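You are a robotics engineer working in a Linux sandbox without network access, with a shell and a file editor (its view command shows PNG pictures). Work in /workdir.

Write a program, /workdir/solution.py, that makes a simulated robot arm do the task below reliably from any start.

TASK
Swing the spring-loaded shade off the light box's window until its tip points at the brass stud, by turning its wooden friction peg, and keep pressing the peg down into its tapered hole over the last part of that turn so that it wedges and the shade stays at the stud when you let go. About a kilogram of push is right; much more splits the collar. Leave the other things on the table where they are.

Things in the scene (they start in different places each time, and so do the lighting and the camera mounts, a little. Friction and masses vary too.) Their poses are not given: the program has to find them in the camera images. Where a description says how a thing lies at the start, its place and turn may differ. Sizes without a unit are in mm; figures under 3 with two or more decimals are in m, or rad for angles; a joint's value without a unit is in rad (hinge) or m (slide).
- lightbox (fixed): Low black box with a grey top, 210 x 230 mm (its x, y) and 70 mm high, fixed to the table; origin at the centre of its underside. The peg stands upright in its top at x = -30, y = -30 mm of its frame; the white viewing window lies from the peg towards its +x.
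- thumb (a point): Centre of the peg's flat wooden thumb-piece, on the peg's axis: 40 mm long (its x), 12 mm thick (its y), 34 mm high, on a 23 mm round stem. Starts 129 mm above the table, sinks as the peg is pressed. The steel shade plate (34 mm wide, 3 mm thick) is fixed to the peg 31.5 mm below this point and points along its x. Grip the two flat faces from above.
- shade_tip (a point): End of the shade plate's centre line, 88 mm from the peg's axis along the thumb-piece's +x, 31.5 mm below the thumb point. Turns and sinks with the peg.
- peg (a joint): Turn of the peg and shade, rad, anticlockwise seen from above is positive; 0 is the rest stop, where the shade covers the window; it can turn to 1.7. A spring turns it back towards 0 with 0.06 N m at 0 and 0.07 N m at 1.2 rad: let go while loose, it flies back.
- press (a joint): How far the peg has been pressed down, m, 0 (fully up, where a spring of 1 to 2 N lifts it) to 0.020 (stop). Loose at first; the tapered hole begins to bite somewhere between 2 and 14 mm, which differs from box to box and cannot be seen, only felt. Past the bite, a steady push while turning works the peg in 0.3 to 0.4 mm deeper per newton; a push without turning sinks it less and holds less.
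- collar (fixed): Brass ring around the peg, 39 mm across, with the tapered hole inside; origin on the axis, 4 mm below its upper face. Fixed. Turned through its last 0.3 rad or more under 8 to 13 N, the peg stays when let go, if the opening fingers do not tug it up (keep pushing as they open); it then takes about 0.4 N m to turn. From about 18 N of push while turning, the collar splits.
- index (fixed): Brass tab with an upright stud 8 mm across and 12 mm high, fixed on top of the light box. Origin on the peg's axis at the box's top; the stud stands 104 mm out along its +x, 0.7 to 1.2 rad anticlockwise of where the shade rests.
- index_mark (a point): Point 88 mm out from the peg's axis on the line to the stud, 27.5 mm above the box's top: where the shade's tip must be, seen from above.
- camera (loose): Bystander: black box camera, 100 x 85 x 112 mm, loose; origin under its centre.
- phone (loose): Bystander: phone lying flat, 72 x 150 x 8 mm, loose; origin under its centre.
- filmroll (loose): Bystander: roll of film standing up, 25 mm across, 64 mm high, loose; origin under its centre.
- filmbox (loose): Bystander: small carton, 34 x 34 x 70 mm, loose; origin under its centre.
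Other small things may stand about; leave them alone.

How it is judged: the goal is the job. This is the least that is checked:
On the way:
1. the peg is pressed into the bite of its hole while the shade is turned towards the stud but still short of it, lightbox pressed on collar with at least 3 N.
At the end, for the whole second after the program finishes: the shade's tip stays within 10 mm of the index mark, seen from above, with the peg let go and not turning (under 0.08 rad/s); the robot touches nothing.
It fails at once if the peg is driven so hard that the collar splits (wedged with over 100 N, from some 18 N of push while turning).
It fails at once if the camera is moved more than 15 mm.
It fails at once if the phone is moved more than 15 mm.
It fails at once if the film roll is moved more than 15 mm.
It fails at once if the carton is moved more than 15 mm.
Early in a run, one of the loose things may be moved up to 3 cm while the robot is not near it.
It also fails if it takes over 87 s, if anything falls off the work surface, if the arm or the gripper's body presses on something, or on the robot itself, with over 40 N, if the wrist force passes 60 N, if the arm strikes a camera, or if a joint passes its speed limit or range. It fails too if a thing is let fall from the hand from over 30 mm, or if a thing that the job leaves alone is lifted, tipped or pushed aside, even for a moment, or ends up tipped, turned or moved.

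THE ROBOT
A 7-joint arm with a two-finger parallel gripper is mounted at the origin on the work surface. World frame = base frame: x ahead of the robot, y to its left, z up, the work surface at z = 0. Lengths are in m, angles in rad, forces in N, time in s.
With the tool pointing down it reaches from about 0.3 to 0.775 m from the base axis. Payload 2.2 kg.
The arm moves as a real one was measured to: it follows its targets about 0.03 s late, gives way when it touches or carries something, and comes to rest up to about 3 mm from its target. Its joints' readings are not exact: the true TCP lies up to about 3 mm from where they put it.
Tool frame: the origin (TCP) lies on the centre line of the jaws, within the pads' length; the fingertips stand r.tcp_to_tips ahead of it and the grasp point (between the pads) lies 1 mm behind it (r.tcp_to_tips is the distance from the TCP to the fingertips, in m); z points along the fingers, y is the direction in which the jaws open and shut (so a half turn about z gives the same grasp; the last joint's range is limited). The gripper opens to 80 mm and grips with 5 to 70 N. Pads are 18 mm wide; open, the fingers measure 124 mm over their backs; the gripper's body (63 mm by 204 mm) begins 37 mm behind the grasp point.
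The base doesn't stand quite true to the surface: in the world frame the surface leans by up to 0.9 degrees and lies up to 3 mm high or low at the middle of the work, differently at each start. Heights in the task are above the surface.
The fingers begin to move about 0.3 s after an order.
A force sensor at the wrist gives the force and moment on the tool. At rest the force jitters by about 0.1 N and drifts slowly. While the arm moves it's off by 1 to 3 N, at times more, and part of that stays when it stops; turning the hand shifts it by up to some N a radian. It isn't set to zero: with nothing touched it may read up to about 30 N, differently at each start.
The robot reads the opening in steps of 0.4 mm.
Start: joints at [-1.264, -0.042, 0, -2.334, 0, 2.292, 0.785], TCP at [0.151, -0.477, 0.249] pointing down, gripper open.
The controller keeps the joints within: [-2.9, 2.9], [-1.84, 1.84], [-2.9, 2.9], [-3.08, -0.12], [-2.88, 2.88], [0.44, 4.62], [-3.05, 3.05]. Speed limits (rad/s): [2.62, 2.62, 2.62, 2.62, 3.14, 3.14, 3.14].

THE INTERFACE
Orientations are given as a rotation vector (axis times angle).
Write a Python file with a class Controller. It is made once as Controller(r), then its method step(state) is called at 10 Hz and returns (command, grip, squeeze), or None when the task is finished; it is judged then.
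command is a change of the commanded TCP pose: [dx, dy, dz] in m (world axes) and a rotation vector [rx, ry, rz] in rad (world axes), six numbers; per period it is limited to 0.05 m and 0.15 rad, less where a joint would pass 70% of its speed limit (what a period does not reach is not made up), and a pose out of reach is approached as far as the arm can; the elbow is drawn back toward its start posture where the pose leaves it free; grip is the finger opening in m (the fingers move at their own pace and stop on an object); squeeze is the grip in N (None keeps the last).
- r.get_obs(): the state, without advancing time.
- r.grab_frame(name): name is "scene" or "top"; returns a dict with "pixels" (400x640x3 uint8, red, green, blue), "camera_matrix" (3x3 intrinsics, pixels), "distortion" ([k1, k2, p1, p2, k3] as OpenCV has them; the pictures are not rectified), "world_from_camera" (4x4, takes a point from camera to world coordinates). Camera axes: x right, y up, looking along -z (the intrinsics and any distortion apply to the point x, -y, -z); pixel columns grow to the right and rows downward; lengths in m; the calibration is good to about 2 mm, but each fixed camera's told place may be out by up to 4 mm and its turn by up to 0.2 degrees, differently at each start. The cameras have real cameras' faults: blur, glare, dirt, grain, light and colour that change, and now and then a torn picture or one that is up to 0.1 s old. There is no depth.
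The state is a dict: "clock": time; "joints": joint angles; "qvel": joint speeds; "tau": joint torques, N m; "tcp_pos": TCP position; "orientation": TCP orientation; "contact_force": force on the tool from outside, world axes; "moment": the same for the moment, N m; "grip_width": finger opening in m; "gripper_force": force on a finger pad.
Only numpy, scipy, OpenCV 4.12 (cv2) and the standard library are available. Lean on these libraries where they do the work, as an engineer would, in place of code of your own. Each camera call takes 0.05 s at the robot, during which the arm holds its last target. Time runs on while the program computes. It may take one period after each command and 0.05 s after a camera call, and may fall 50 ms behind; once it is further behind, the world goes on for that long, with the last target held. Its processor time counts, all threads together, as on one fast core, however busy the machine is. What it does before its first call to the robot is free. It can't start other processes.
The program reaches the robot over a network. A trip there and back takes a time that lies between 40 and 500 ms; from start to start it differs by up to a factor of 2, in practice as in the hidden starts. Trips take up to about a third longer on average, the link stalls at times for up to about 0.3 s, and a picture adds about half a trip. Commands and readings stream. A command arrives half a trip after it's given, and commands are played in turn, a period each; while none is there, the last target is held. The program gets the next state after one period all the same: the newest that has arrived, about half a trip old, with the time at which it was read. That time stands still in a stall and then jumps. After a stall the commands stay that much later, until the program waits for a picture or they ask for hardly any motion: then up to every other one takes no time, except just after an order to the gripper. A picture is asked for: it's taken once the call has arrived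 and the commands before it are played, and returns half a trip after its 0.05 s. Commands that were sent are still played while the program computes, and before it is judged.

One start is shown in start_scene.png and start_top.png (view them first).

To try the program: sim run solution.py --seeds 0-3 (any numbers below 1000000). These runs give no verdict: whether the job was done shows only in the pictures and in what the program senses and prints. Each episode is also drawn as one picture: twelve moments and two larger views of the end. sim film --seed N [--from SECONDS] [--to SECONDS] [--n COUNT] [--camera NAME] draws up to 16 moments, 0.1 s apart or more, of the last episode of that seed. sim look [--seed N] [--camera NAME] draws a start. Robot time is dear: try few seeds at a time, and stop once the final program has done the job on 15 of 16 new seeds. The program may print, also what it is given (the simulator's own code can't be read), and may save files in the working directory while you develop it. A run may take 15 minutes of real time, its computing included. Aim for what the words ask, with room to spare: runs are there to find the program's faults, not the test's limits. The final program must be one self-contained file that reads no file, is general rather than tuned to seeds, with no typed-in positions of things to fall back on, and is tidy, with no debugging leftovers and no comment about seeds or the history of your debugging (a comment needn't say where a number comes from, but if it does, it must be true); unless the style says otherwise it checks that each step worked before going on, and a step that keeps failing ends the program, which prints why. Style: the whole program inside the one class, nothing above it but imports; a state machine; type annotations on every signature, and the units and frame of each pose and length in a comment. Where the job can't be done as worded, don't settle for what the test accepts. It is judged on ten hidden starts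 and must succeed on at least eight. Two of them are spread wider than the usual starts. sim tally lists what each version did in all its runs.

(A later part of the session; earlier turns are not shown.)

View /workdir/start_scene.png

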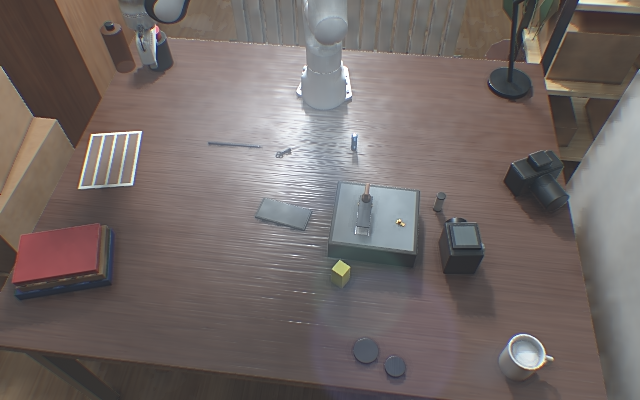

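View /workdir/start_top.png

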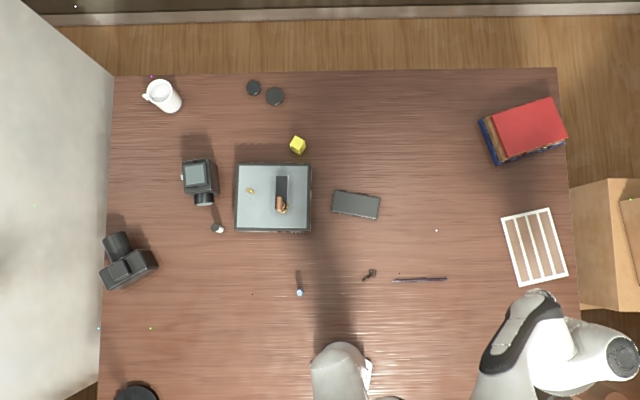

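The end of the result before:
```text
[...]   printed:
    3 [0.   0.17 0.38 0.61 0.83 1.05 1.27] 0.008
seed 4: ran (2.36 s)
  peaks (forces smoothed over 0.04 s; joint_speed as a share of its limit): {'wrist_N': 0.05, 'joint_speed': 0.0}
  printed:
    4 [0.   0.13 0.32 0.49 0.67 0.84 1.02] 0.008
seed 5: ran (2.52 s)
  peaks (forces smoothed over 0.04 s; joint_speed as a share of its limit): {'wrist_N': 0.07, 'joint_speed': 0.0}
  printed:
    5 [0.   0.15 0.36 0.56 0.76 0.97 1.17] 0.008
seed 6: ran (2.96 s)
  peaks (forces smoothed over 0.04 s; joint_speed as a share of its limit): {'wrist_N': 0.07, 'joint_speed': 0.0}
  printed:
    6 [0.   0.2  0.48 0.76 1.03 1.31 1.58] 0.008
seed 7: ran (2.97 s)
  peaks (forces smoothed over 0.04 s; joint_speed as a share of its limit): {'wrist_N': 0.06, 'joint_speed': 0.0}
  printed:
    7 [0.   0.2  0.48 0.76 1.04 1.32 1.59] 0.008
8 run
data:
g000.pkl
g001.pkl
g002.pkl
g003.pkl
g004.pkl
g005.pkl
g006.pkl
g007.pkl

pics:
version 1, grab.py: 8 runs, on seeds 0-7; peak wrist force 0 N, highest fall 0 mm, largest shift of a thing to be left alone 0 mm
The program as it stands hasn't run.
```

```bash
cd /workdir; cat > view.py <<'E'
import pickle,cv2,numpy as np,glob
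for n in ('top','scene'):
    ims=[]
    for f in sorted(glob.glob('data/g*.pkl'))[:8]:
        d=pickle.load(open(f,'rb'))
        ims.append(d[n][0]['pixels'][:,:,::-1])
        print(n,np.round(d[n][0]['world_from_camera'][:3,3],3),d[n][0]['camera_matrix'][0,0])
    cv2.imwrite(f'pics/all_{n}.png',np.vstack([np.hstack(ims[i:i+2]) for i in range(0,8,2)]))
E
python3 view.py
```

View /workdir/pics/all_top.png

View /workdir/pics/all_scene.png

```text
top [0.319 0.051 1.258] 391.97
top [0.328 0.026 1.236] 391.97
top [0.328 0.048 1.258] 391.97
top [0.316 0.042 1.255] 391.97
top [0.324 0.037 1.265] 391.97
top [0.321 0.043 1.246] 391.97
top [0.363 0.029 1.252] 391.97
top [0.301 0.023 1.239] 391.97
scene [1.278 0.166 1.22 ] 513.8888888888889
scene [1.261 0.164 1.233] 513.8888888888889
scene [1.278 0.153 1.183] 513.8888888888889
scene [1.261 0.158 1.228] 513.8888888888889
scene [1.288 0.192 1.212] 513.8888888888889
scene [1.267 0.145 1.217] 513.8888888888889
scene [1.275 0.163 1.217] 513.8888888888889
scene [1.247 0.141 1.2  ] 513.8888888888889
```

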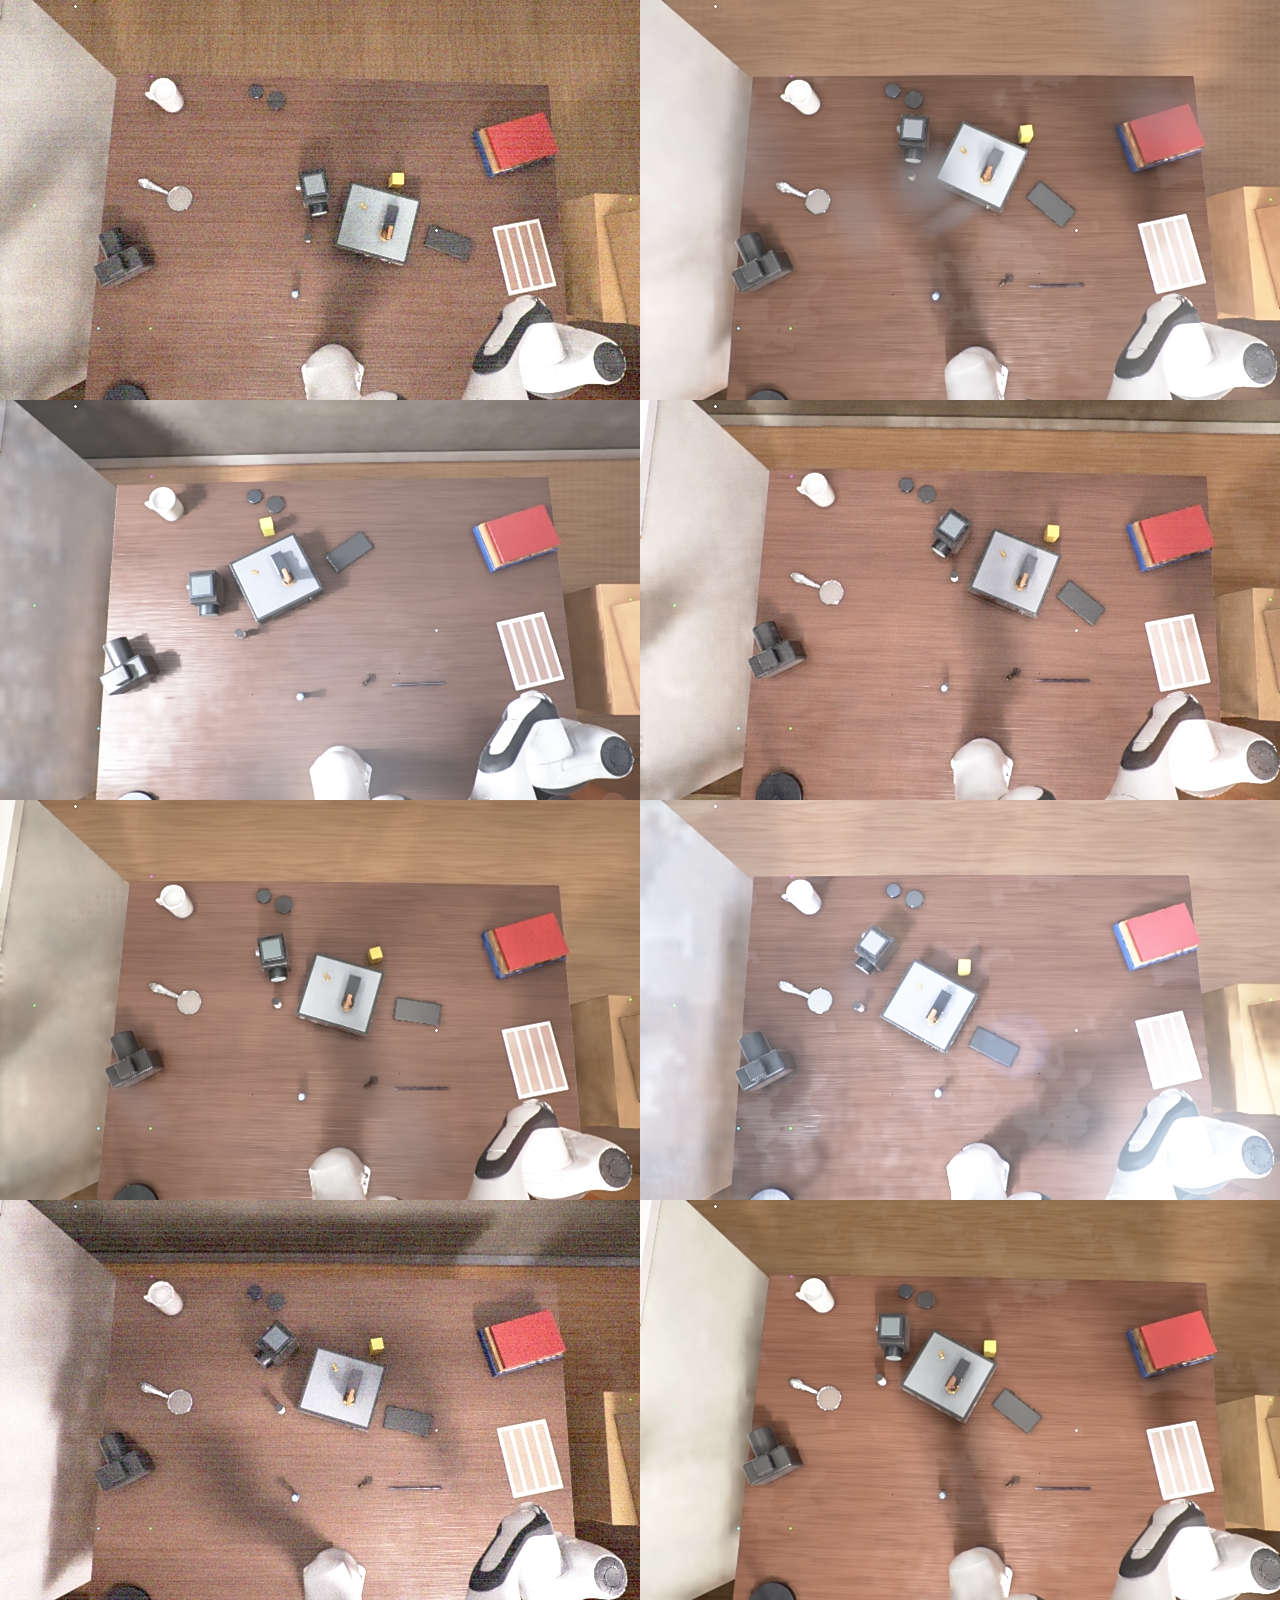

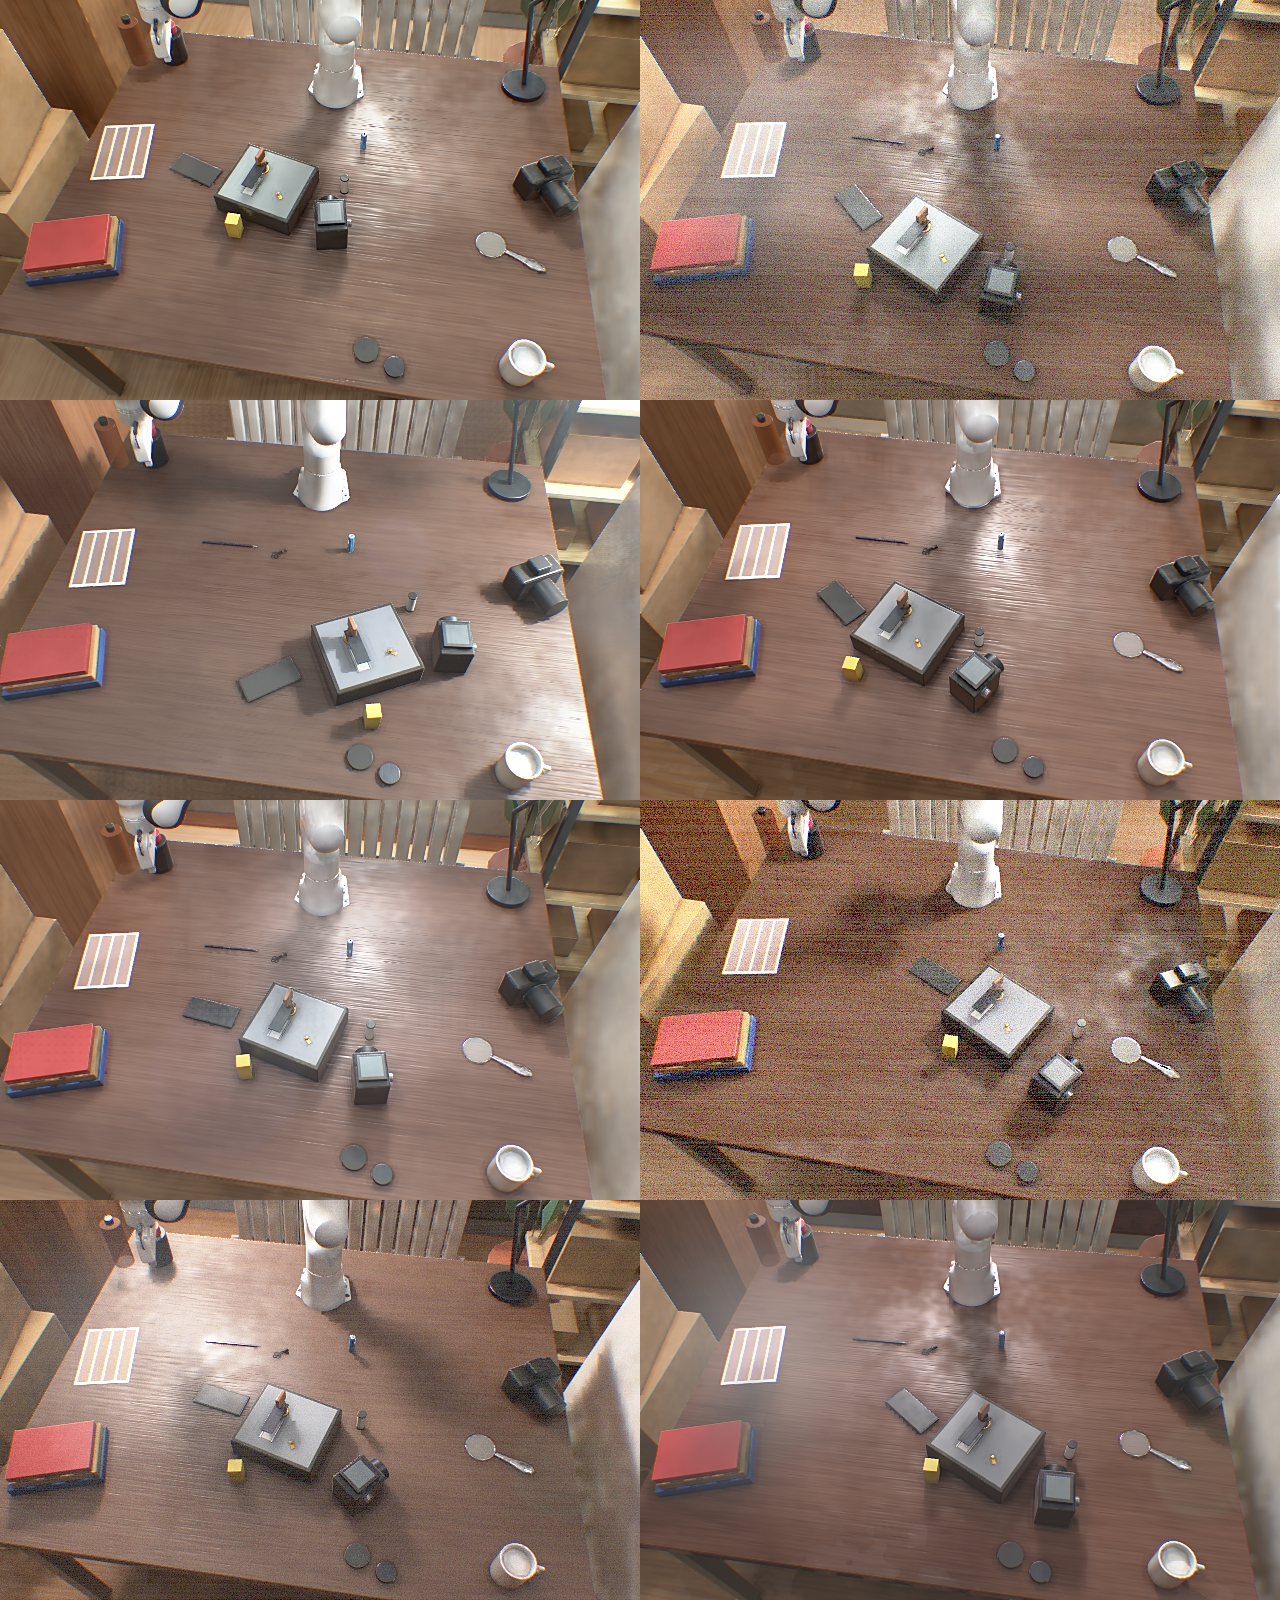

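```bash
cd /workdir; cat > util.py <<'E'
import pickle,cv2,numpy as np,glob
def proj(f,P):
    T=np.linalg.inv(f['world_from_camera']); P=np.asarray(P,float); sh=P.shape[:-1]
    c=(P.reshape(-1,3)@T[:3,:3].T+T[:3,3])*[1,-1,-1]
    return cv2.projectPoints(c,np.zeros(3),np.zeros(3),f['camera_matrix'],f['distortion'])[0].reshape(*sh,2)
def rect(f,img,cx,cy,z,half=.17,res=.001):
    a=np.arange(-half,half,res)
    X,Y=np.meshgrid(cx+a,cy-a)
    uv=proj(f,np.dstack([X,Y,np.full_like(X,z)])).astype(np.float32)
    return cv2.remap(img,uv,None,cv2.INTER_CUBIC)
def back(f,u,v,z):
    n=cv2.undistortPoints(np.array([[[u,v]]],float),f['camera_matrix'],f['distortion'])[0,0]
    T=f['world_from_camera']; d=T[:3,:3]@[n[0],-n[1],-1]; return T[:3,3]+d*(z-T[2,3])/d[2]
E
cat > v2.py <<'E'
from util import *
px=[(378,223),(342,165),(277,175),(376,172),(341,193),(291,203),(342,187),(309,175)]
rows=[]
for f,p in zip(sorted(glob.glob('data/g*.pkl')),px):
    d=pickle.load(open(f,'rb')); c=back(d['top'][0],*p,.07); print(c)
    rows.append(np.hstack([rect(d[n][0],np.mean([x['pixels'] for x in d[n]],0).astype(np.uint8),c[0],c[1],.07,.16,.0008)[:,:,::-1] for n in('top','scene')]))
cv2.imwrite('pics/r.png',np.vstack([np.hstack(rows[i:i+2]) for i in range(0,8,2)]))
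E
python3 v2.py
```

View /workdir/pics/r.png

```text
[ 0.44738069 -0.1312117   0.07      ]
[ 0.62174087 -0.02194614  0.07      ]
[0.59466884 0.19082225 0.07      ]
[ 0.58326357 -0.0967009   0.07      ]
[0.53989685 0.00130185 0.07      ]
[0.49569518 0.13696863 0.07      ]
[ 0.55898569 -0.02173335  0.07      ]
[0.58603242 0.10662147 0.07      ]
```

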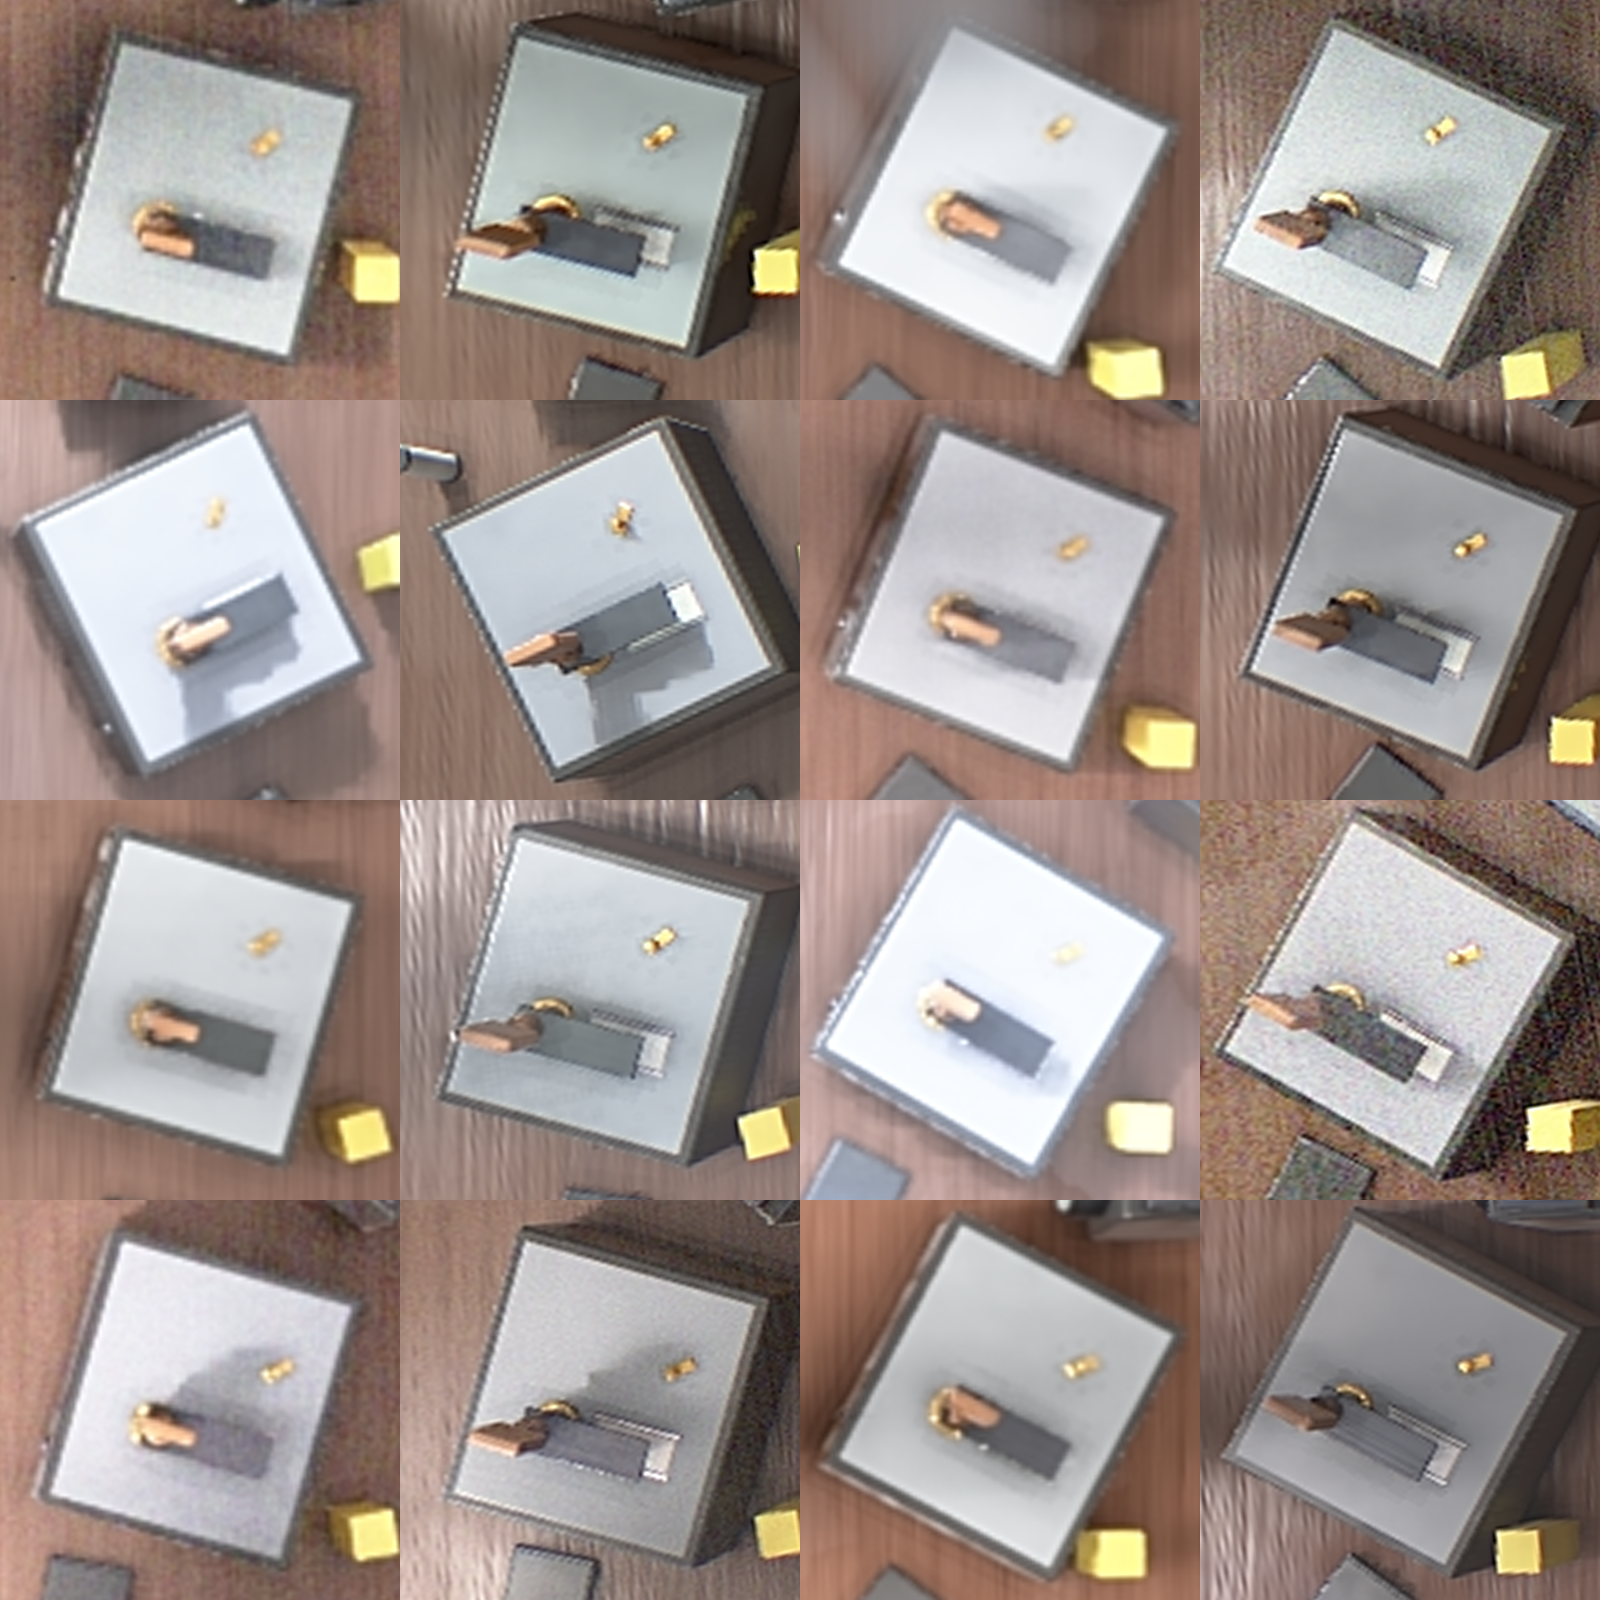

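```bash
cd /workdir; cat > v3.py <<'E'
from util import *
import time
from scipy import ndimage, optimize
H=np.array([.099,.109])
def rot(a): return np.array([[np.cos(a),-np.sin(a)],[np.sin(a),np.cos(a)]])
def samp(f,img,xy,z):
    uv=proj(f,np.concatenate([xy,np.full(xy.shape[:-1]+(1,),z)],-1))
    return ndimage.map_coordinates(img,[uv[...,1],uv[...,0]],order=1,mode='nearest')
def coarse(fs):
    res=.004
    G=np.stack(np.meshgrid(np.arange(.1,1.,res),np.arange(-.6,.6,res),indexing='ij'),-1)
    im=sum(samp(f,f['img'][...,2],G,.07) for f in fs).astype(np.float32)
    a=np.arange(-42,43)*res; K=np.stack(np.meshgrid(a,a,indexing='ij'),-1)
    best=[]
    for yaw in np.arange(0,np.pi,np.pi/60):
        d=(np.abs(K@rot(yaw))-H).max(-1)
        i=(d>-.02)&(d<0); o=(d>0)&(d<.01)
        s=cv2.filter2D(im,-1,(i/i.sum()-o/o.sum()).astype(np.float32))
        k=np.unravel_index(s.argmax(),s.shape); best.append((s[k],*G[k],yaw))
    return max(best)
def edges(f,p,h):
    t=np.linspace(-.9,.9,50); out=[]
    for ax in (0,1):
        for sg in (1,-1):
            P=np.zeros((2,50,2)); P[:,:,1-ax]=t*h[1-ax]; P[0,:,ax]=sg*(h[ax]-.002);P[1,:,ax]=sg*(h[ax]+.002)
            out.append(P)
    v=samp(f,f['g'],np.array(out)@rot(p[2]).T+p[:2],.07)
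    return (v[:,0]-v[:,1]).mean(1)
for fn in sorted(glob.glob('data/g*.pkl')):
    d=pickle.load(open(fn,'rb')); fs=[]
    for n in('top','scene'):
        f=dict(d[n][0]); f['img']=np.median([x['pixels'] for x in d[n]],0).astype(np.float32); f['g']=cv2.GaussianBlur(f['img'].mean(2),(0,0),.7); fs.append(f)
    t=time.time(); c=coarse(fs); print(fn,np.round(c,3),round(time.time()-t,2))
    for f in fs:
        x0=np.r_[c[1:],H]
        r=optimize.minimize(lambda p:-edges(f,p[:3],p[3:]).sum(),x0,method='Nelder-Mead',options=dict(initial_simplex=np.vstack([x0,x0+np.diag([.003,.003,.02,.002,.002])]),xatol=1e-4,fatol=1e-2))
        print('   ',np.round(r.x,4),np.round(edges(f,r.x[:3],r.x[3:])),r.nfev)
E
python3 v3.py
```

```text
data/g000.pkl [ 1.73482e+02  4.52000e-01 -1.28000e-01  2.88000e+00] 1.11
    [ 0.4524 -0.1242  2.8901  0.0954  0.1114] [59. 58. 70.  5.] 195
    [ 0.4533 -0.1259  2.8961  0.0992  0.1038] [40. 25. 67. 51.] 215
data/g001.pkl [ 1.73415e+02  6.20000e-01 -2.00000e-02  2.72300e+00] 1.13
    [ 0.6237 -0.0193  2.6938  0.0956  0.1059] [54. 55. 58. 52.] 140
    [ 0.6165 -0.0183  2.6992  0.1001  0.1092] [49. 34. 60. 34.] 127
data/g002.pkl [174.277   0.596   0.196   0.419] 1.0
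    [0.5929 0.1968 0.447  0.0952 0.1052] [61. 55. 52. 57.] 194
    [0.5975 0.196  0.4484 0.0952 0.1095] [67. 61. 18. 64.] 127
data/g003.pkl [ 1.69623e+02  5.88000e-01 -9.20000e-02  2.77500e+00] 0.99
    [ 0.5864 -0.0934  2.7657  0.0958  0.1054] [52. 54. 55. 56.] 201
    [ 0.5936 -0.0887  2.7656  0.0984  0.1086] [58. 33. 63. 33.] 172
data/g004.pkl [1.77492e+02 5.40000e-01 8.00000e-03 2.88000e+00] 0.97
    [0.5414 0.0038 2.8655 0.0952 0.1052] [61. 59. 63. 68.] 170
    [0.5438 0.007  2.87   0.1006 0.1094] [38. 28. 52. 38.] 174
data/g005.pkl [1.83959e+02 4.92000e-01 1.44000e-01 2.61800e+00] 0.97
    [0.4913 0.1437 2.6214 0.0958 0.1061] [39. 53. 55. 54.] 174
    [0.4919 0.1453 2.6296 0.0955 0.109 ] [46. 62. 77. 49.] 269
data/g006.pkl [ 1.66739e+02  5.64000e-01 -2.00000e-02  2.88000e+00] 0.97
    [ 0.5594 -0.0214  2.8638  0.0955  0.1054] [64. 50. 55. 63.] 182
    [ 0.5677 -0.0182  2.8621  0.1001  0.1091] [52. 30. 37. 23.] 152
data/g007.pkl [1.56298e+02 5.92000e-01 1.12000e-01 2.67000e+00] 0.98
    [0.5902 0.1099 2.6581 0.0956 0.1058] [59. 54. 64. 59.] 167
    [0.5915 0.1138 2.6557 0.0998 0.1086] [31. 25. 38. 20.] 126
```

```bash
cd /workdir; cat > v4.py <<'E'
exec(open('v3.py').read().split('for fn in')[0])
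H[:]=[.095,.105]
rows=[]
for fn in sorted(glob.glob('data/g*.pkl')):
    d=pickle.load(open(fn,'rb')); fs=[]
    for n in('top','scene'):
        f=dict(d[n][0]); f['img']=np.median([x['pixels'] for x in d[n]],0).astype(np.float32); f['g']=cv2.GaussianBlur(f['img'].mean(2),(0,0),.7); fs.append(f)
    c=coarse(fs); print(fn,np.round(c,3)); ims=[]
    for f in fs:
        x0=np.r_[c[1:],H]
        r=optimize.minimize(lambda p:-edges(f,p[:3],p[3:]).sum(),x0,method='Nelder-Mead',options=dict(initial_simplex=np.vstack([x0,x0+np.diag([.003,.003,.02,.002,.002])]),xatol=1e-4,fatol=1e-2))
        print('   ',np.round(r.x,4),np.round(edges(f,r.x[:3],r.x[3:])),r.nfev)
        p=r.x.copy(); 
        if p[2]>1.6:p[2]-=np.pi
        a=np.arange(-.13,.13,.00065); X,Y=np.meshgrid(a,-a); xy=np.dstack([X,Y])@rot(p[2]).T+p[:2]
        im=np.dstack([samp(f,f['img'][...,k],xy,.07) for k in (2,1,0)]).astype(np.uint8).copy()
        q=lambda x,y:(int((x+.13)/.00065),int((.13-y)/.00065))
        for sx in(1,-1):
            for sy in(1,-1):
                cv2.circle(im,q(sx*.095,sy*.105),1,(0,0,255),-1);cv2.circle(im,q(sx*.105,sy*.115),1,(0,255,0),-1)
        cv2.circle(im,q(-.03,-.03),160,(255,0,0),1);cv2.circle(im,q(-.03,-.03),30,(255,0,0),1)
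        ims.append(im)
    rows.append(np.hstack(ims))
cv2.imwrite('pics/r.png',np.vstack([np.hstack(rows[i:i+2]) for i in range(0,8,2)]))
E
python3 v4.py
```

View /workdir/pics/r.png

```text
data/g000.pkl [ 1.73365e+02  4.52000e-01 -1.28000e-01  2.88000e+00]
    [ 0.4508 -0.1302  2.8921  0.0954  0.1052] [61. 58. 70. 56.] 127
    [ 0.4489 -0.1248  2.8974  0.0947  0.1038] [40. 59. 67. 51.] 140
data/g001.pkl [ 1.53385e+02  6.20000e-01 -2.00000e-02  2.72300e+00]
    [ 0.6237 -0.0193  2.6937  0.0956  0.1059] [54. 55. 58. 52.] 158
    [ 0.6109 -0.02    2.6995  0.0958  0.1053] [49. 62. 60. 56.] 177
data/g002.pkl [168.188   0.596   0.192   0.471]
    [0.5929 0.1968 0.4469 0.0952 0.1052] [61. 55. 52. 57.] 125
    [0.5996 0.1917 0.4487 0.0951 0.1049] [67. 62. 70. 64.] 128
data/g003.pkl [ 1.7325e+02  5.8800e-01 -9.2000e-02  2.7750e+00]
    [ 0.5864 -0.0934  2.7656  0.0958  0.1054] [52. 54. 55. 56.] 169
    [ 0.5881 -0.0911  2.7676  0.0941  0.1043] [59. 52. 63. 45.] 150
data/g004.pkl [1.79127e+02 5.40000e-01 4.00000e-03 2.88000e+00]
    [0.5414 0.0038 2.8656 0.0952 0.1052] [61. 59. 63. 68.] 149
    [0.5383 0.0045 2.8699 0.0959 0.1055] [38. 53. 52. 52.] 118
data/g005.pkl [1.62115e+02 4.92000e-01 1.44000e-01 2.61800e+00]
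    [0.4912 0.1437 2.6213 0.0958 0.1061] [39. 53. 55. 54.] 123
    [0.4897 0.1415 2.631  0.0954 0.1047] [46. 62. 77. 58.] 138
data/g006.pkl [ 1.67258e+02  5.60000e-01 -2.00000e-02  2.88000e+00]
    [ 0.5594 -0.0214  2.8639  0.0955  0.1054] [64. 50. 55. 63.] 145
    [ 0.562  -0.0208  2.8647  0.0955  0.1051] [52. 40. 38. 68.] 151
data/g007.pkl [1.4832e+02 5.8800e-01 1.1200e-01 2.6700e+00]
    [0.5902 0.11   2.6581 0.0956 0.1058] [59. 54. 64. 59.] 125
    [0.5858 0.1125 2.658  0.0954 0.1047] [31. 38. 37. 43.] 143
```

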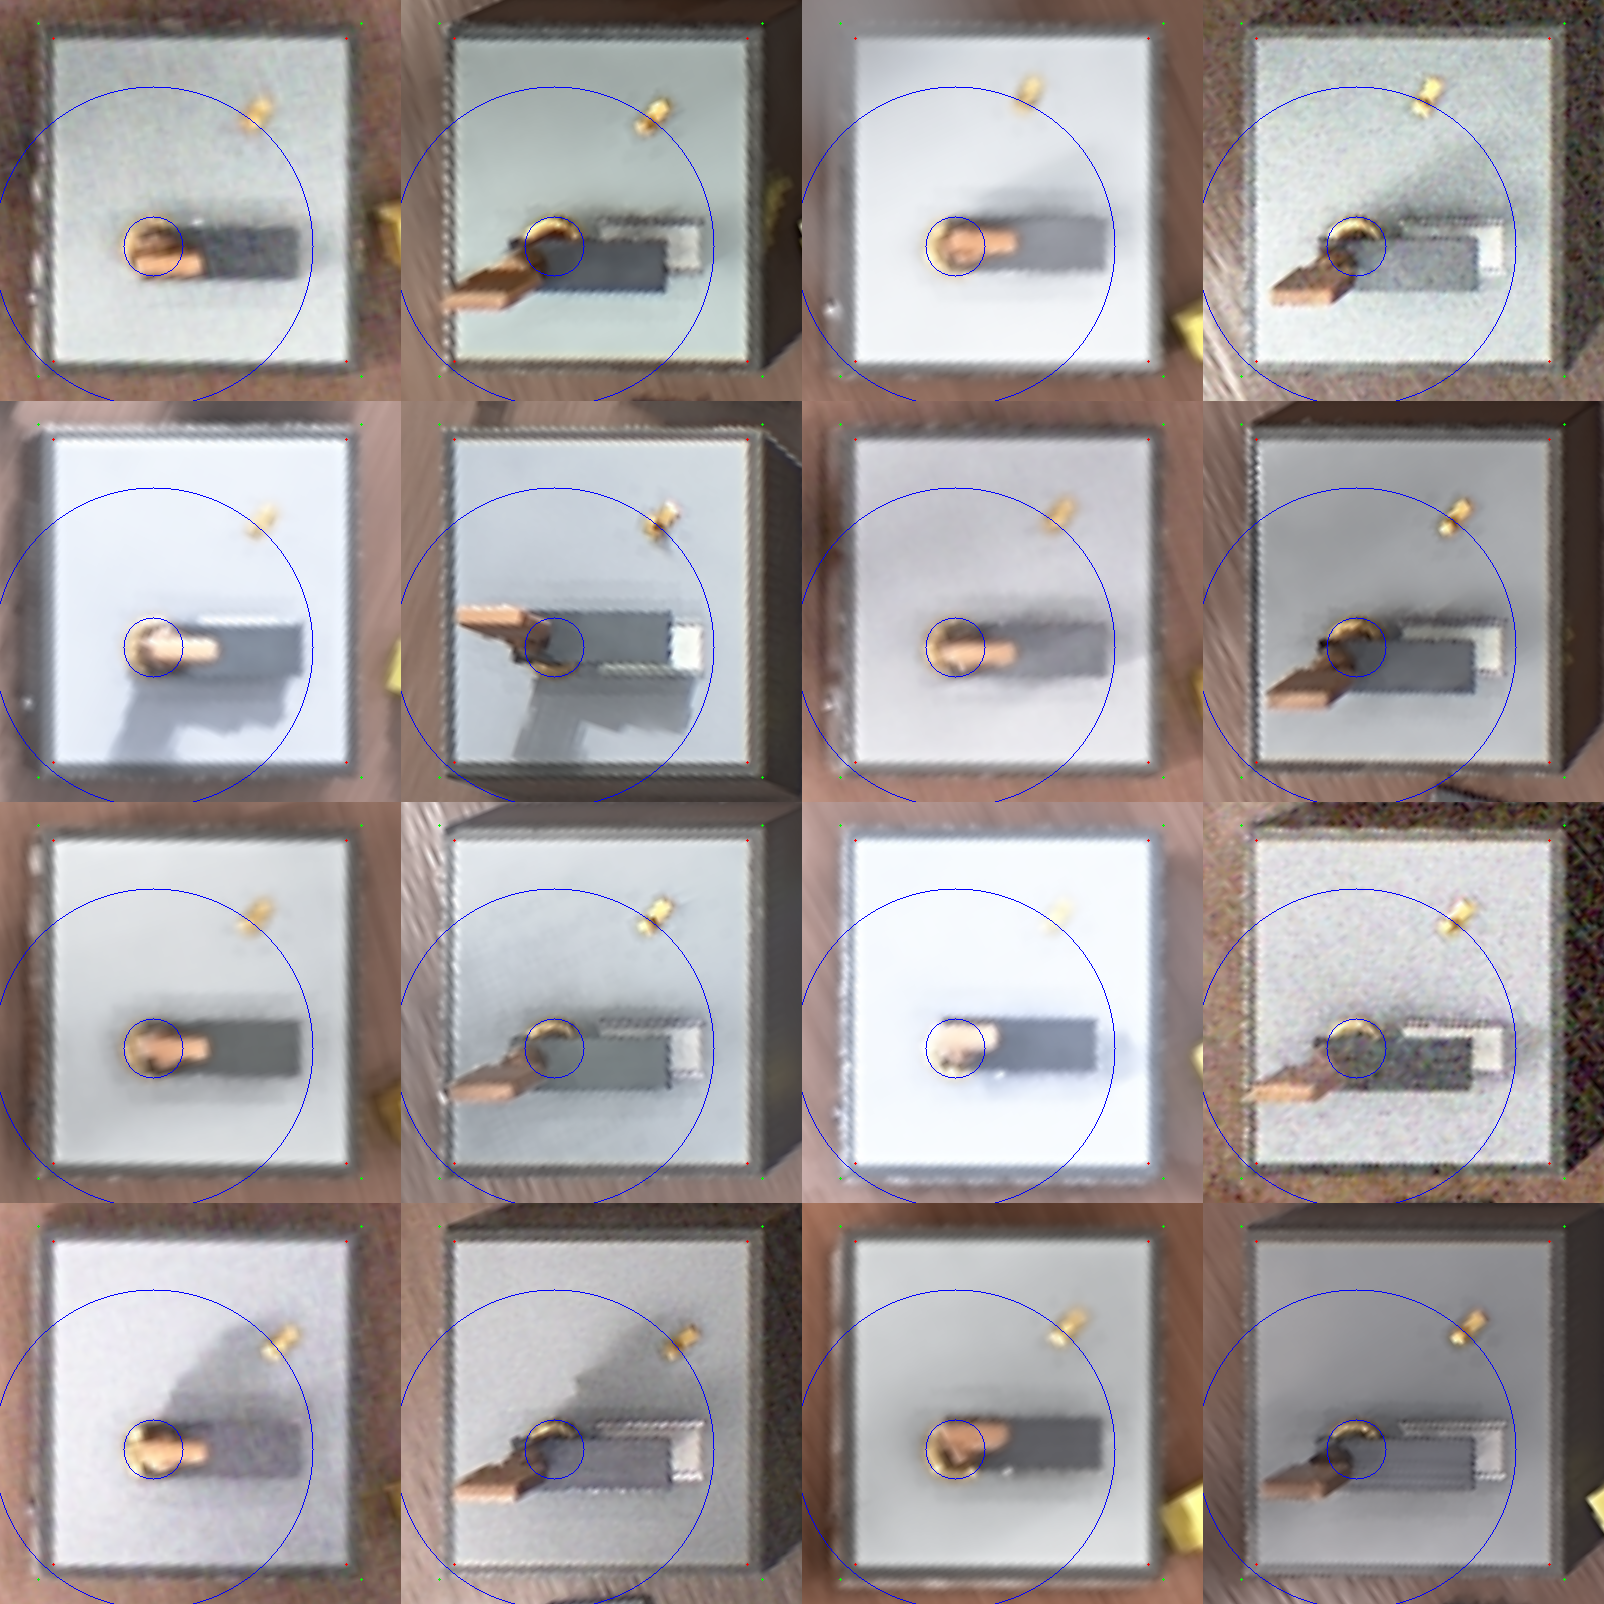

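```bash
cd /workdir; cat > solution.py <<'E'
from typing import Any, Callable, Optional

import cv2
import numpy as np
from scipy import ndimage, optimize
from scipy.spatial.transform import Rotation


class Controller:
    """Turns the light box's shade to the brass stud and wedges its peg there."""

    PERIOD = 0.1
    TOP_Z = 0.070
    PANEL_HALF = np.array([0.095, 0.105])
    PEG_XY = np.array([-0.030, -0.030])
    THUMB_Z = 0.129
    SHADE_Z = 0.0975
    SHADE_HALF_WIDTH = 0.017
    STUD_RANGE = (0.6, 1.3)

    def __init__(self, r: Any) -> None:
        self.r = r

    @staticmethod
    def turn(angle: float) -> np.ndarray:
        return np.array([[np.cos(angle), -np.sin(angle)], [np.sin(angle), np.cos(angle)]])

    def take_view(self, name: str) -> dict:
        frames = [self.r.grab_frame(name) for _ in range(3)]
        image = np.median([f["pixels"] for f in frames], axis=0).astype(np.float32)
        image = cv2.GaussianBlur(image, (0, 0), 0.7)
        return {**frames[0], "grey": image.mean(axis=2), "blue": image[..., 2],
                "yellow": image[..., :2].mean(axis=2) - image[..., 2]}

    @staticmethod
    def sample(view: dict, channel: str, xy: np.ndarray, z: float) -> np.ndarray:
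        pose = view["world_from_camera"]
        points = np.insert(xy.reshape(-1, 2), 2, z, axis=1)
        points = (points - pose[:3, 3]) @ pose[:3, :3] * [1, -1, -1]
        uv = cv2.projectPoints(points, np.zeros(3), np.zeros(3), view["camera_matrix"], view["distortion"])[0][:, 0]
        return ndimage.map_coordinates(view[channel], uv.T[::-1], order=1, mode="nearest").reshape(xy.shape[:-1])

    def search_panel(self, views: list) -> np.ndarray:
        cell = 0.005
        grid = np.mgrid[0.1:0.95:cell, -0.6:0.6:cell].transpose(1, 2, 0)
        plan = sum(self.sample(view, "blue", grid, self.TOP_Z) for view in views)
        offsets = np.mgrid[-32:33, -32:33].transpose(1, 2, 0) * cell
        found = []
        for yaw in np.linspace(0, np.pi, 60, endpoint=False):
            beyond = (np.abs(offsets @ self.turn(yaw)) - self.PANEL_HALF).max(axis=2)
            panel, rim = (beyond > -0.02) & (beyond < 0), (beyond > 0) & (beyond < 0.012)
            score = cv2.filter2D(plan, -1, panel / panel.sum() - rim / rim.sum())
            _, best, _, (column, row) = cv2.minMaxLoc(score)
            found.append((best, *grid[row, column], yaw))
        return np.array(max(found)[1:])

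    def edge_contrast(self, view: dict, pose: np.ndarray, gap: float) -> np.ndarray:
        along, one = np.linspace(-0.9, 0.9, 40), np.ones(40)
        outline = np.array([(one, along), (-one, along), (along, one), (along, -one)]).transpose(0, 2, 1)
        points = np.array([outline * (self.PANEL_HALF - gap), outline * (self.PANEL_HALF + gap)])
        inner, outer = self.sample(view, "grey", points @ self.turn(pose[2]).T + pose[:2], self.TOP_Z)
        return (inner - outer).mean(axis=1)

    def fit_panel(self, view: dict, pose: np.ndarray) -> np.ndarray:
        for gap in (0.006, 0.002):
            simplex = np.vstack([pose, pose + np.diag([gap, gap, 5 * gap])])
            pose = optimize.minimize(lambda p: -self.edge_contrast(view, p, gap).sum(), pose, method="Nelder-Mead",
                                     options={"initial_simplex": simplex, "xatol": 2e-4, "fatol": 0.1}).x
        return pose

    def sample_rays(self, view: dict, channel: str, box: np.ndarray, angles: np.ndarray,
                    along: np.ndarray, across: float, z: float) -> np.ndarray:
        rays = (along + 1j * across) * np.exp(1j * angles)[:, None]
        points = np.dstack([rays.real, rays.imag]) + self.PEG_XY
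        return self.sample(view, channel, points @ self.turn(box[2]).T + box[:2], z)

    def find_stud(self, view: dict, box: np.ndarray) -> tuple:
        angles = np.arange(0.5, 1.4, 0.005)
        profile = self.sample_rays(view, "yellow", box, angles, np.linspace(0.100, 0.116, 9), 0, self.TOP_Z + 0.003).mean(axis=1)
        profile -= np.median(profile)
        blobs, _ = ndimage.label(profile > profile.max() / 2)
        peak = blobs == blobs[profile.argmax()]
        return np.average(angles[peak], weights=profile[peak]), profile.max()

    def shade_profile(self, view: dict, box: np.ndarray, angles: np.ndarray, z: float) -> np.ndarray:
        along = np.linspace(0.035, 0.085, 18)
        steps = [self.sample_rays(view, "grey", box, angles, along, side * (self.SHADE_HALF_WIDTH + 0.003), z)
                 - self.sample_rays(view, "grey", box, angles, along, side * (self.SHADE_HALF_WIDTH - 0.003), z)
                 for side in (-1, 1)]
        return np.array(steps).mean(axis=2)
E
cat > v5.py <<'E'
import pickle,glob,time,numpy as np
from solution import Controller
class R:
    def __init__(s,d): s.d=d; s.i=0
    def grab_frame(s,n): s.i+=1; return s.d[n][s.i%len(s.d[n])]
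for fn in sorted(glob.glob('data/g*.pkl')):
    c=Controller(R(pickle.load(open(fn,'rb')))); t=time.process_time()
    vs=[c.take_view(n) for n in('top','scene')]
    p=c.search_panel(vs); print(fn,p.round(3),round(time.process_time()-t,2))
    for v in vs:
        b=c.fit_panel(v,p); e=c.edge_contrast(v,b,.002)
        o=[]
        for k in (0,1):
            bb=b+[0,0,k*np.pi]; a=np.arange(-.3,1.7,.01); s=c.shade_profile(v,bb,a,.0975); m=s.sum(0)
            o.append((np.round(c.find_stud(v,bb),3).tolist(),round(a[m.argmax()],2).item(),s[:,m.argmax()].round().tolist()))
        print('  ',b.round(4),e.round(),o)
    print(round(time.process_time()-t,2))
E
python3 v5.py
```

```text
data/g000.pkl [ 0.45  -0.125  2.88 ] 0.97
   [ 0.4508 -0.1302  2.8911] [60. 58. 70. 56.] [([0.761, 17.172], 1.32, [16.0, 4.0]), ([0.915, 72.997], 0.0, [76.0, 48.0])]
   [ 0.4488 -0.1248  2.8987] [40. 58. 61. 46.] [([0.738, 50.719], 0.9, [37.0, 12.0]), ([0.912, 84.817], 0.0, [83.0, 33.0])]
1.14
data/g001.pkl [ 0.62  -0.02   2.723] 1.09
   [ 0.6237 -0.0193  2.6947] [53. 54. 56. 50.] [([0.757, 21.845], 0.78, [26.0, -6.0]), ([1.133, 62.612], 0.01, [47.0, 20.0])]
   [ 0.6111 -0.0201  2.6973] [46. 61. 59. 56.] [([0.778, 36.546], 0.86, [47.0, 12.0]), ([1.129, 73.742], 0.01, [44.0, 7.0])]
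1.25
data/g002.pkl [0.595 0.195 0.471] 0.77
   [0.593  0.1968 0.446 ] [61. 55. 52. 56.] [([0.865, 51.35], -0.05, [10.0, 72.0]), ([0.747, 20.015], 1.69, [-1.0, 25.0])]
   [0.5996 0.1918 0.4488] [68. 62. 69. 63.] [([0.864, 76.181], -0.01, [22.0, 52.0]), ([0.526, 16.568], 0.84, [24.0, -5.0])]
0.94
data/g003.pkl [ 0.59  -0.09   2.775] 0.78
   [ 0.5865 -0.0933  2.765 ] [50. 52. 54. 55.] [([0.733, 23.703], 0.78, [18.0, -3.0]), ([0.915, 65.194], 0.0, [38.0, 23.0])]
   [ 0.5883 -0.091   2.7675] [55. 48. 61. 43.] [([0.766, 34.222], 0.88, [27.0, 9.0]), ([0.92, 79.822], 0.0, [59.0, 23.0])]
0.93
data/g004.pkl [0.54  0.005 2.88 ] 0.78
   [0.5414 0.0038 2.8643] [61. 59. 63. 67.] [([0.747, 19.469], 1.35, [17.0, 1.0]), ([0.917, 65.088], 0.0, [43.0, 46.0])]
   [0.5383 0.0045 2.8717] [34. 51. 51. 52.] [([0.726, 30.742], 0.91, [21.0, 5.0]), ([0.912, 73.886], 0.0, [38.0, 11.0])]
0.93
data/g005.pkl [0.49  0.145 2.618] 0.79
   [0.4912 0.1437 2.6195] [38. 51. 51. 50.] [([0.784, 8.78], 1.25, [26.0, 2.0]), ([0.915, 29.151], -0.02, [54.0, 68.0])]
   [0.4899 0.1413 2.6326] [44. 62. 75. 58.] [([0.75, 24.219], 0.9, [21.0, 7.0]), ([0.899, 76.94], -0.01, [87.0, 74.0])]
0.96
data/g006.pkl [ 0.56 -0.02  2.88] 0.8
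   [ 0.5593 -0.0215  2.8628] [64. 49. 55. 62.] [([0.758, 20.237], 0.77, [43.0, -4.0]), ([0.703, 67.451], -0.01, [31.0, 7.0])]
   [ 0.562  -0.0208  2.8653] [50. 39. 38. 68.] [([0.72, 29.657], 0.78, [35.0, 12.0]), ([0.704, 65.61], 0.03, [34.0, 11.0])]
0.96
data/g007.pkl [0.59 0.11 2.67] 0.79
   [0.5901 0.1099 2.6576] [57. 53. 62. 57.] [([0.768, 24.697], 1.69, [-1.0, 21.0]), ([0.827, 64.636], 0.0, [37.0, 41.0])]
   [0.5858 0.1125 2.6571] [31. 37. 37. 43.] [([0.772, 23.347], 0.74, [11.0, 17.0]), ([0.825, 74.513], -0.01, [25.0, 6.0])]
0.94
```

```bash
cd /workdir; mkdir -p logs; (cat solution.py; cat <<'E'

import pickle,os
Base=Controller
class Controller(Base):
    def __init__(s,r):
        super().__init__(r); s.g=s.run(); s.log=[]; s.grip=.08; s.sq=50; s.ph=''; s.id=len(os.listdir('/workdir/logs'))
    def step(s,st):
        s.st=st
        if not s.log:
            s.p=st['tcp_pos'].copy(); s.R=Rotation.from_rotvec(st['orientation']); s.tp=s.p.copy(); m=s.R.as_matrix(); s.ty=np.arctan2(m[1,0],m[0,0])
        try: next(s.g)
        except StopIteration:
            k=int(s.peg[0]*1000); pickle.dump(s.log,open('/workdir/logs/e%d.pkl'%k,'wb')); print('log',k); return None
        R=Rotation.from_euler('z',s.ty)*Rotation.from_euler('x',np.pi)
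        c=np.r_[s.tp-s.p,(R*s.R.inv()).as_rotvec()]; s.p=s.tp.copy(); s.R=R
        s.log.append(dict(st,cp=s.p.copy(),cy=s.ty,ph=s.ph))
        return c,s.grip,s.sq
    def move(s,p,y,T):
        p0=s.tp.copy();y0=s.ty;n=int(T*10)
        for i in range(1,n+1):
            u=i/n;u=u*u*(3-2*u); s.tp=p0+(p-p0)*u; s.ty=y0+(y-y0)*u; yield
    def wait(s,T):
        for i in range(int(T*10)): yield
    def tare(s):
        F=[]
        for i in range(5): yield; F.append(s.st['contact_force'])
        s.F0=np.mean(F,0)
    def run(s):
        vs=[s.take_view(n) for n in('top','scene')]; p=s.search_panel(vs)
        bs=[s.fit_panel(v,p) for v in vs]
        if bs[0][2]>1.6: bs=[b-[0,0,np.pi] for b in bs]
        b=.6*bs[0]+.4*bs[1]; a=np.mean([s.find_stud(v,x)[0] for v,x in zip(vs,bs)])
        s.peg=b[:2]+s.turn(b[2])@s.PEG_XY; y=b[2]; print(bs,a,s.peg)
        s.ph='travel'; yield from s.move(np.r_[s.peg,.2],y,4); yield from s.wait(1)
        s.ph='reh'; yield from s.move(s.tp,y+a,3); yield from s.wait(1); yield from s.move(s.tp,y,2); yield from s.wait(.5)
        s.grip=.05
        s.ph='desc'; yield from s.move(np.r_[s.peg,.131],y,2); yield from s.wait(1); yield from s.tare()
        s.ph='grip'; s.grip=0; yield from s.wait(2)
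        s.ph='swing'; yield from s.move(s.tp,y+a-.5,2);  yield from s.wait(1)
        s.ph='press'
        while s.st['contact_force'][2]-s.F0[2]<9 and s.tp[2]>.09:
            s.tp=s.tp-[0,0,.0004]; yield
        yield from s.wait(1)
        s.ph='wedge'
        for i in range(50):
            s.ty+=.01; s.tp=s.tp+[0,0,np.clip(.0001*(s.st['contact_force'][2]-s.F0[2]-10),-.0004,.0004)]; yield
        yield from s.wait(1)
        s.ph='open'; s.grip=.05; yield from s.wait(2)
        s.ph='lift'; yield from s.move(np.r_[s.tp[:2],.2],s.ty,2); yield from s.wait(1)
E
) > exp1.py; sim run exp1.py --seeds 0-1; python3 -c "import matplotlib; print(matplotlib.__version__)"; ls pics
```

```text
seed 0: ran (39.89 s, 0.62 s of it while the program computed)
  peaks (forces smoothed over 0.04 s; joint_speed as a share of its limit): {'wrist_N': 11.58, 'joint_speed': 0.26}
  printed:
    [array([ 0.62373003, -0.01929235, -0.44696883]), array([ 0.61111805, -0.02006469, -0.44467818])] 1.1312976520356952 [ 0.5786783  -0.03372376]
    log 578
seed 1: ran (38.54 s, 0.58 s of it while the program computed)
  peaks (forces smoothed over 0.04 s; joint_speed as a share of its limit): {'wrist_N': 11.36, 'joint_speed': 0.2}
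  printed:
    [array([0.59297874, 0.19683253, 0.44580885]), array([0.59955751, 0.19173638, 0.44895544])] 0.8644917926685601 [0.58152838 0.15477282]
    log 581
seed 0 drawn, picture: /workdir/pics/film_10_0.png
seed 1 drawn, picture: /workdir/pics/film_10_1.png
2 run
all_scene.png
all_top.png
film_10_0.png
film_10_1.png
r.png
Traceback (most recent call last):
  File "<string>", line 1, in <module>
    import matplotlib; print(matplotlib.__version__)
    ^^^^^^^^^^^^^^^^^
ModuleNotFoundError: No module named 'matplotlib'
```

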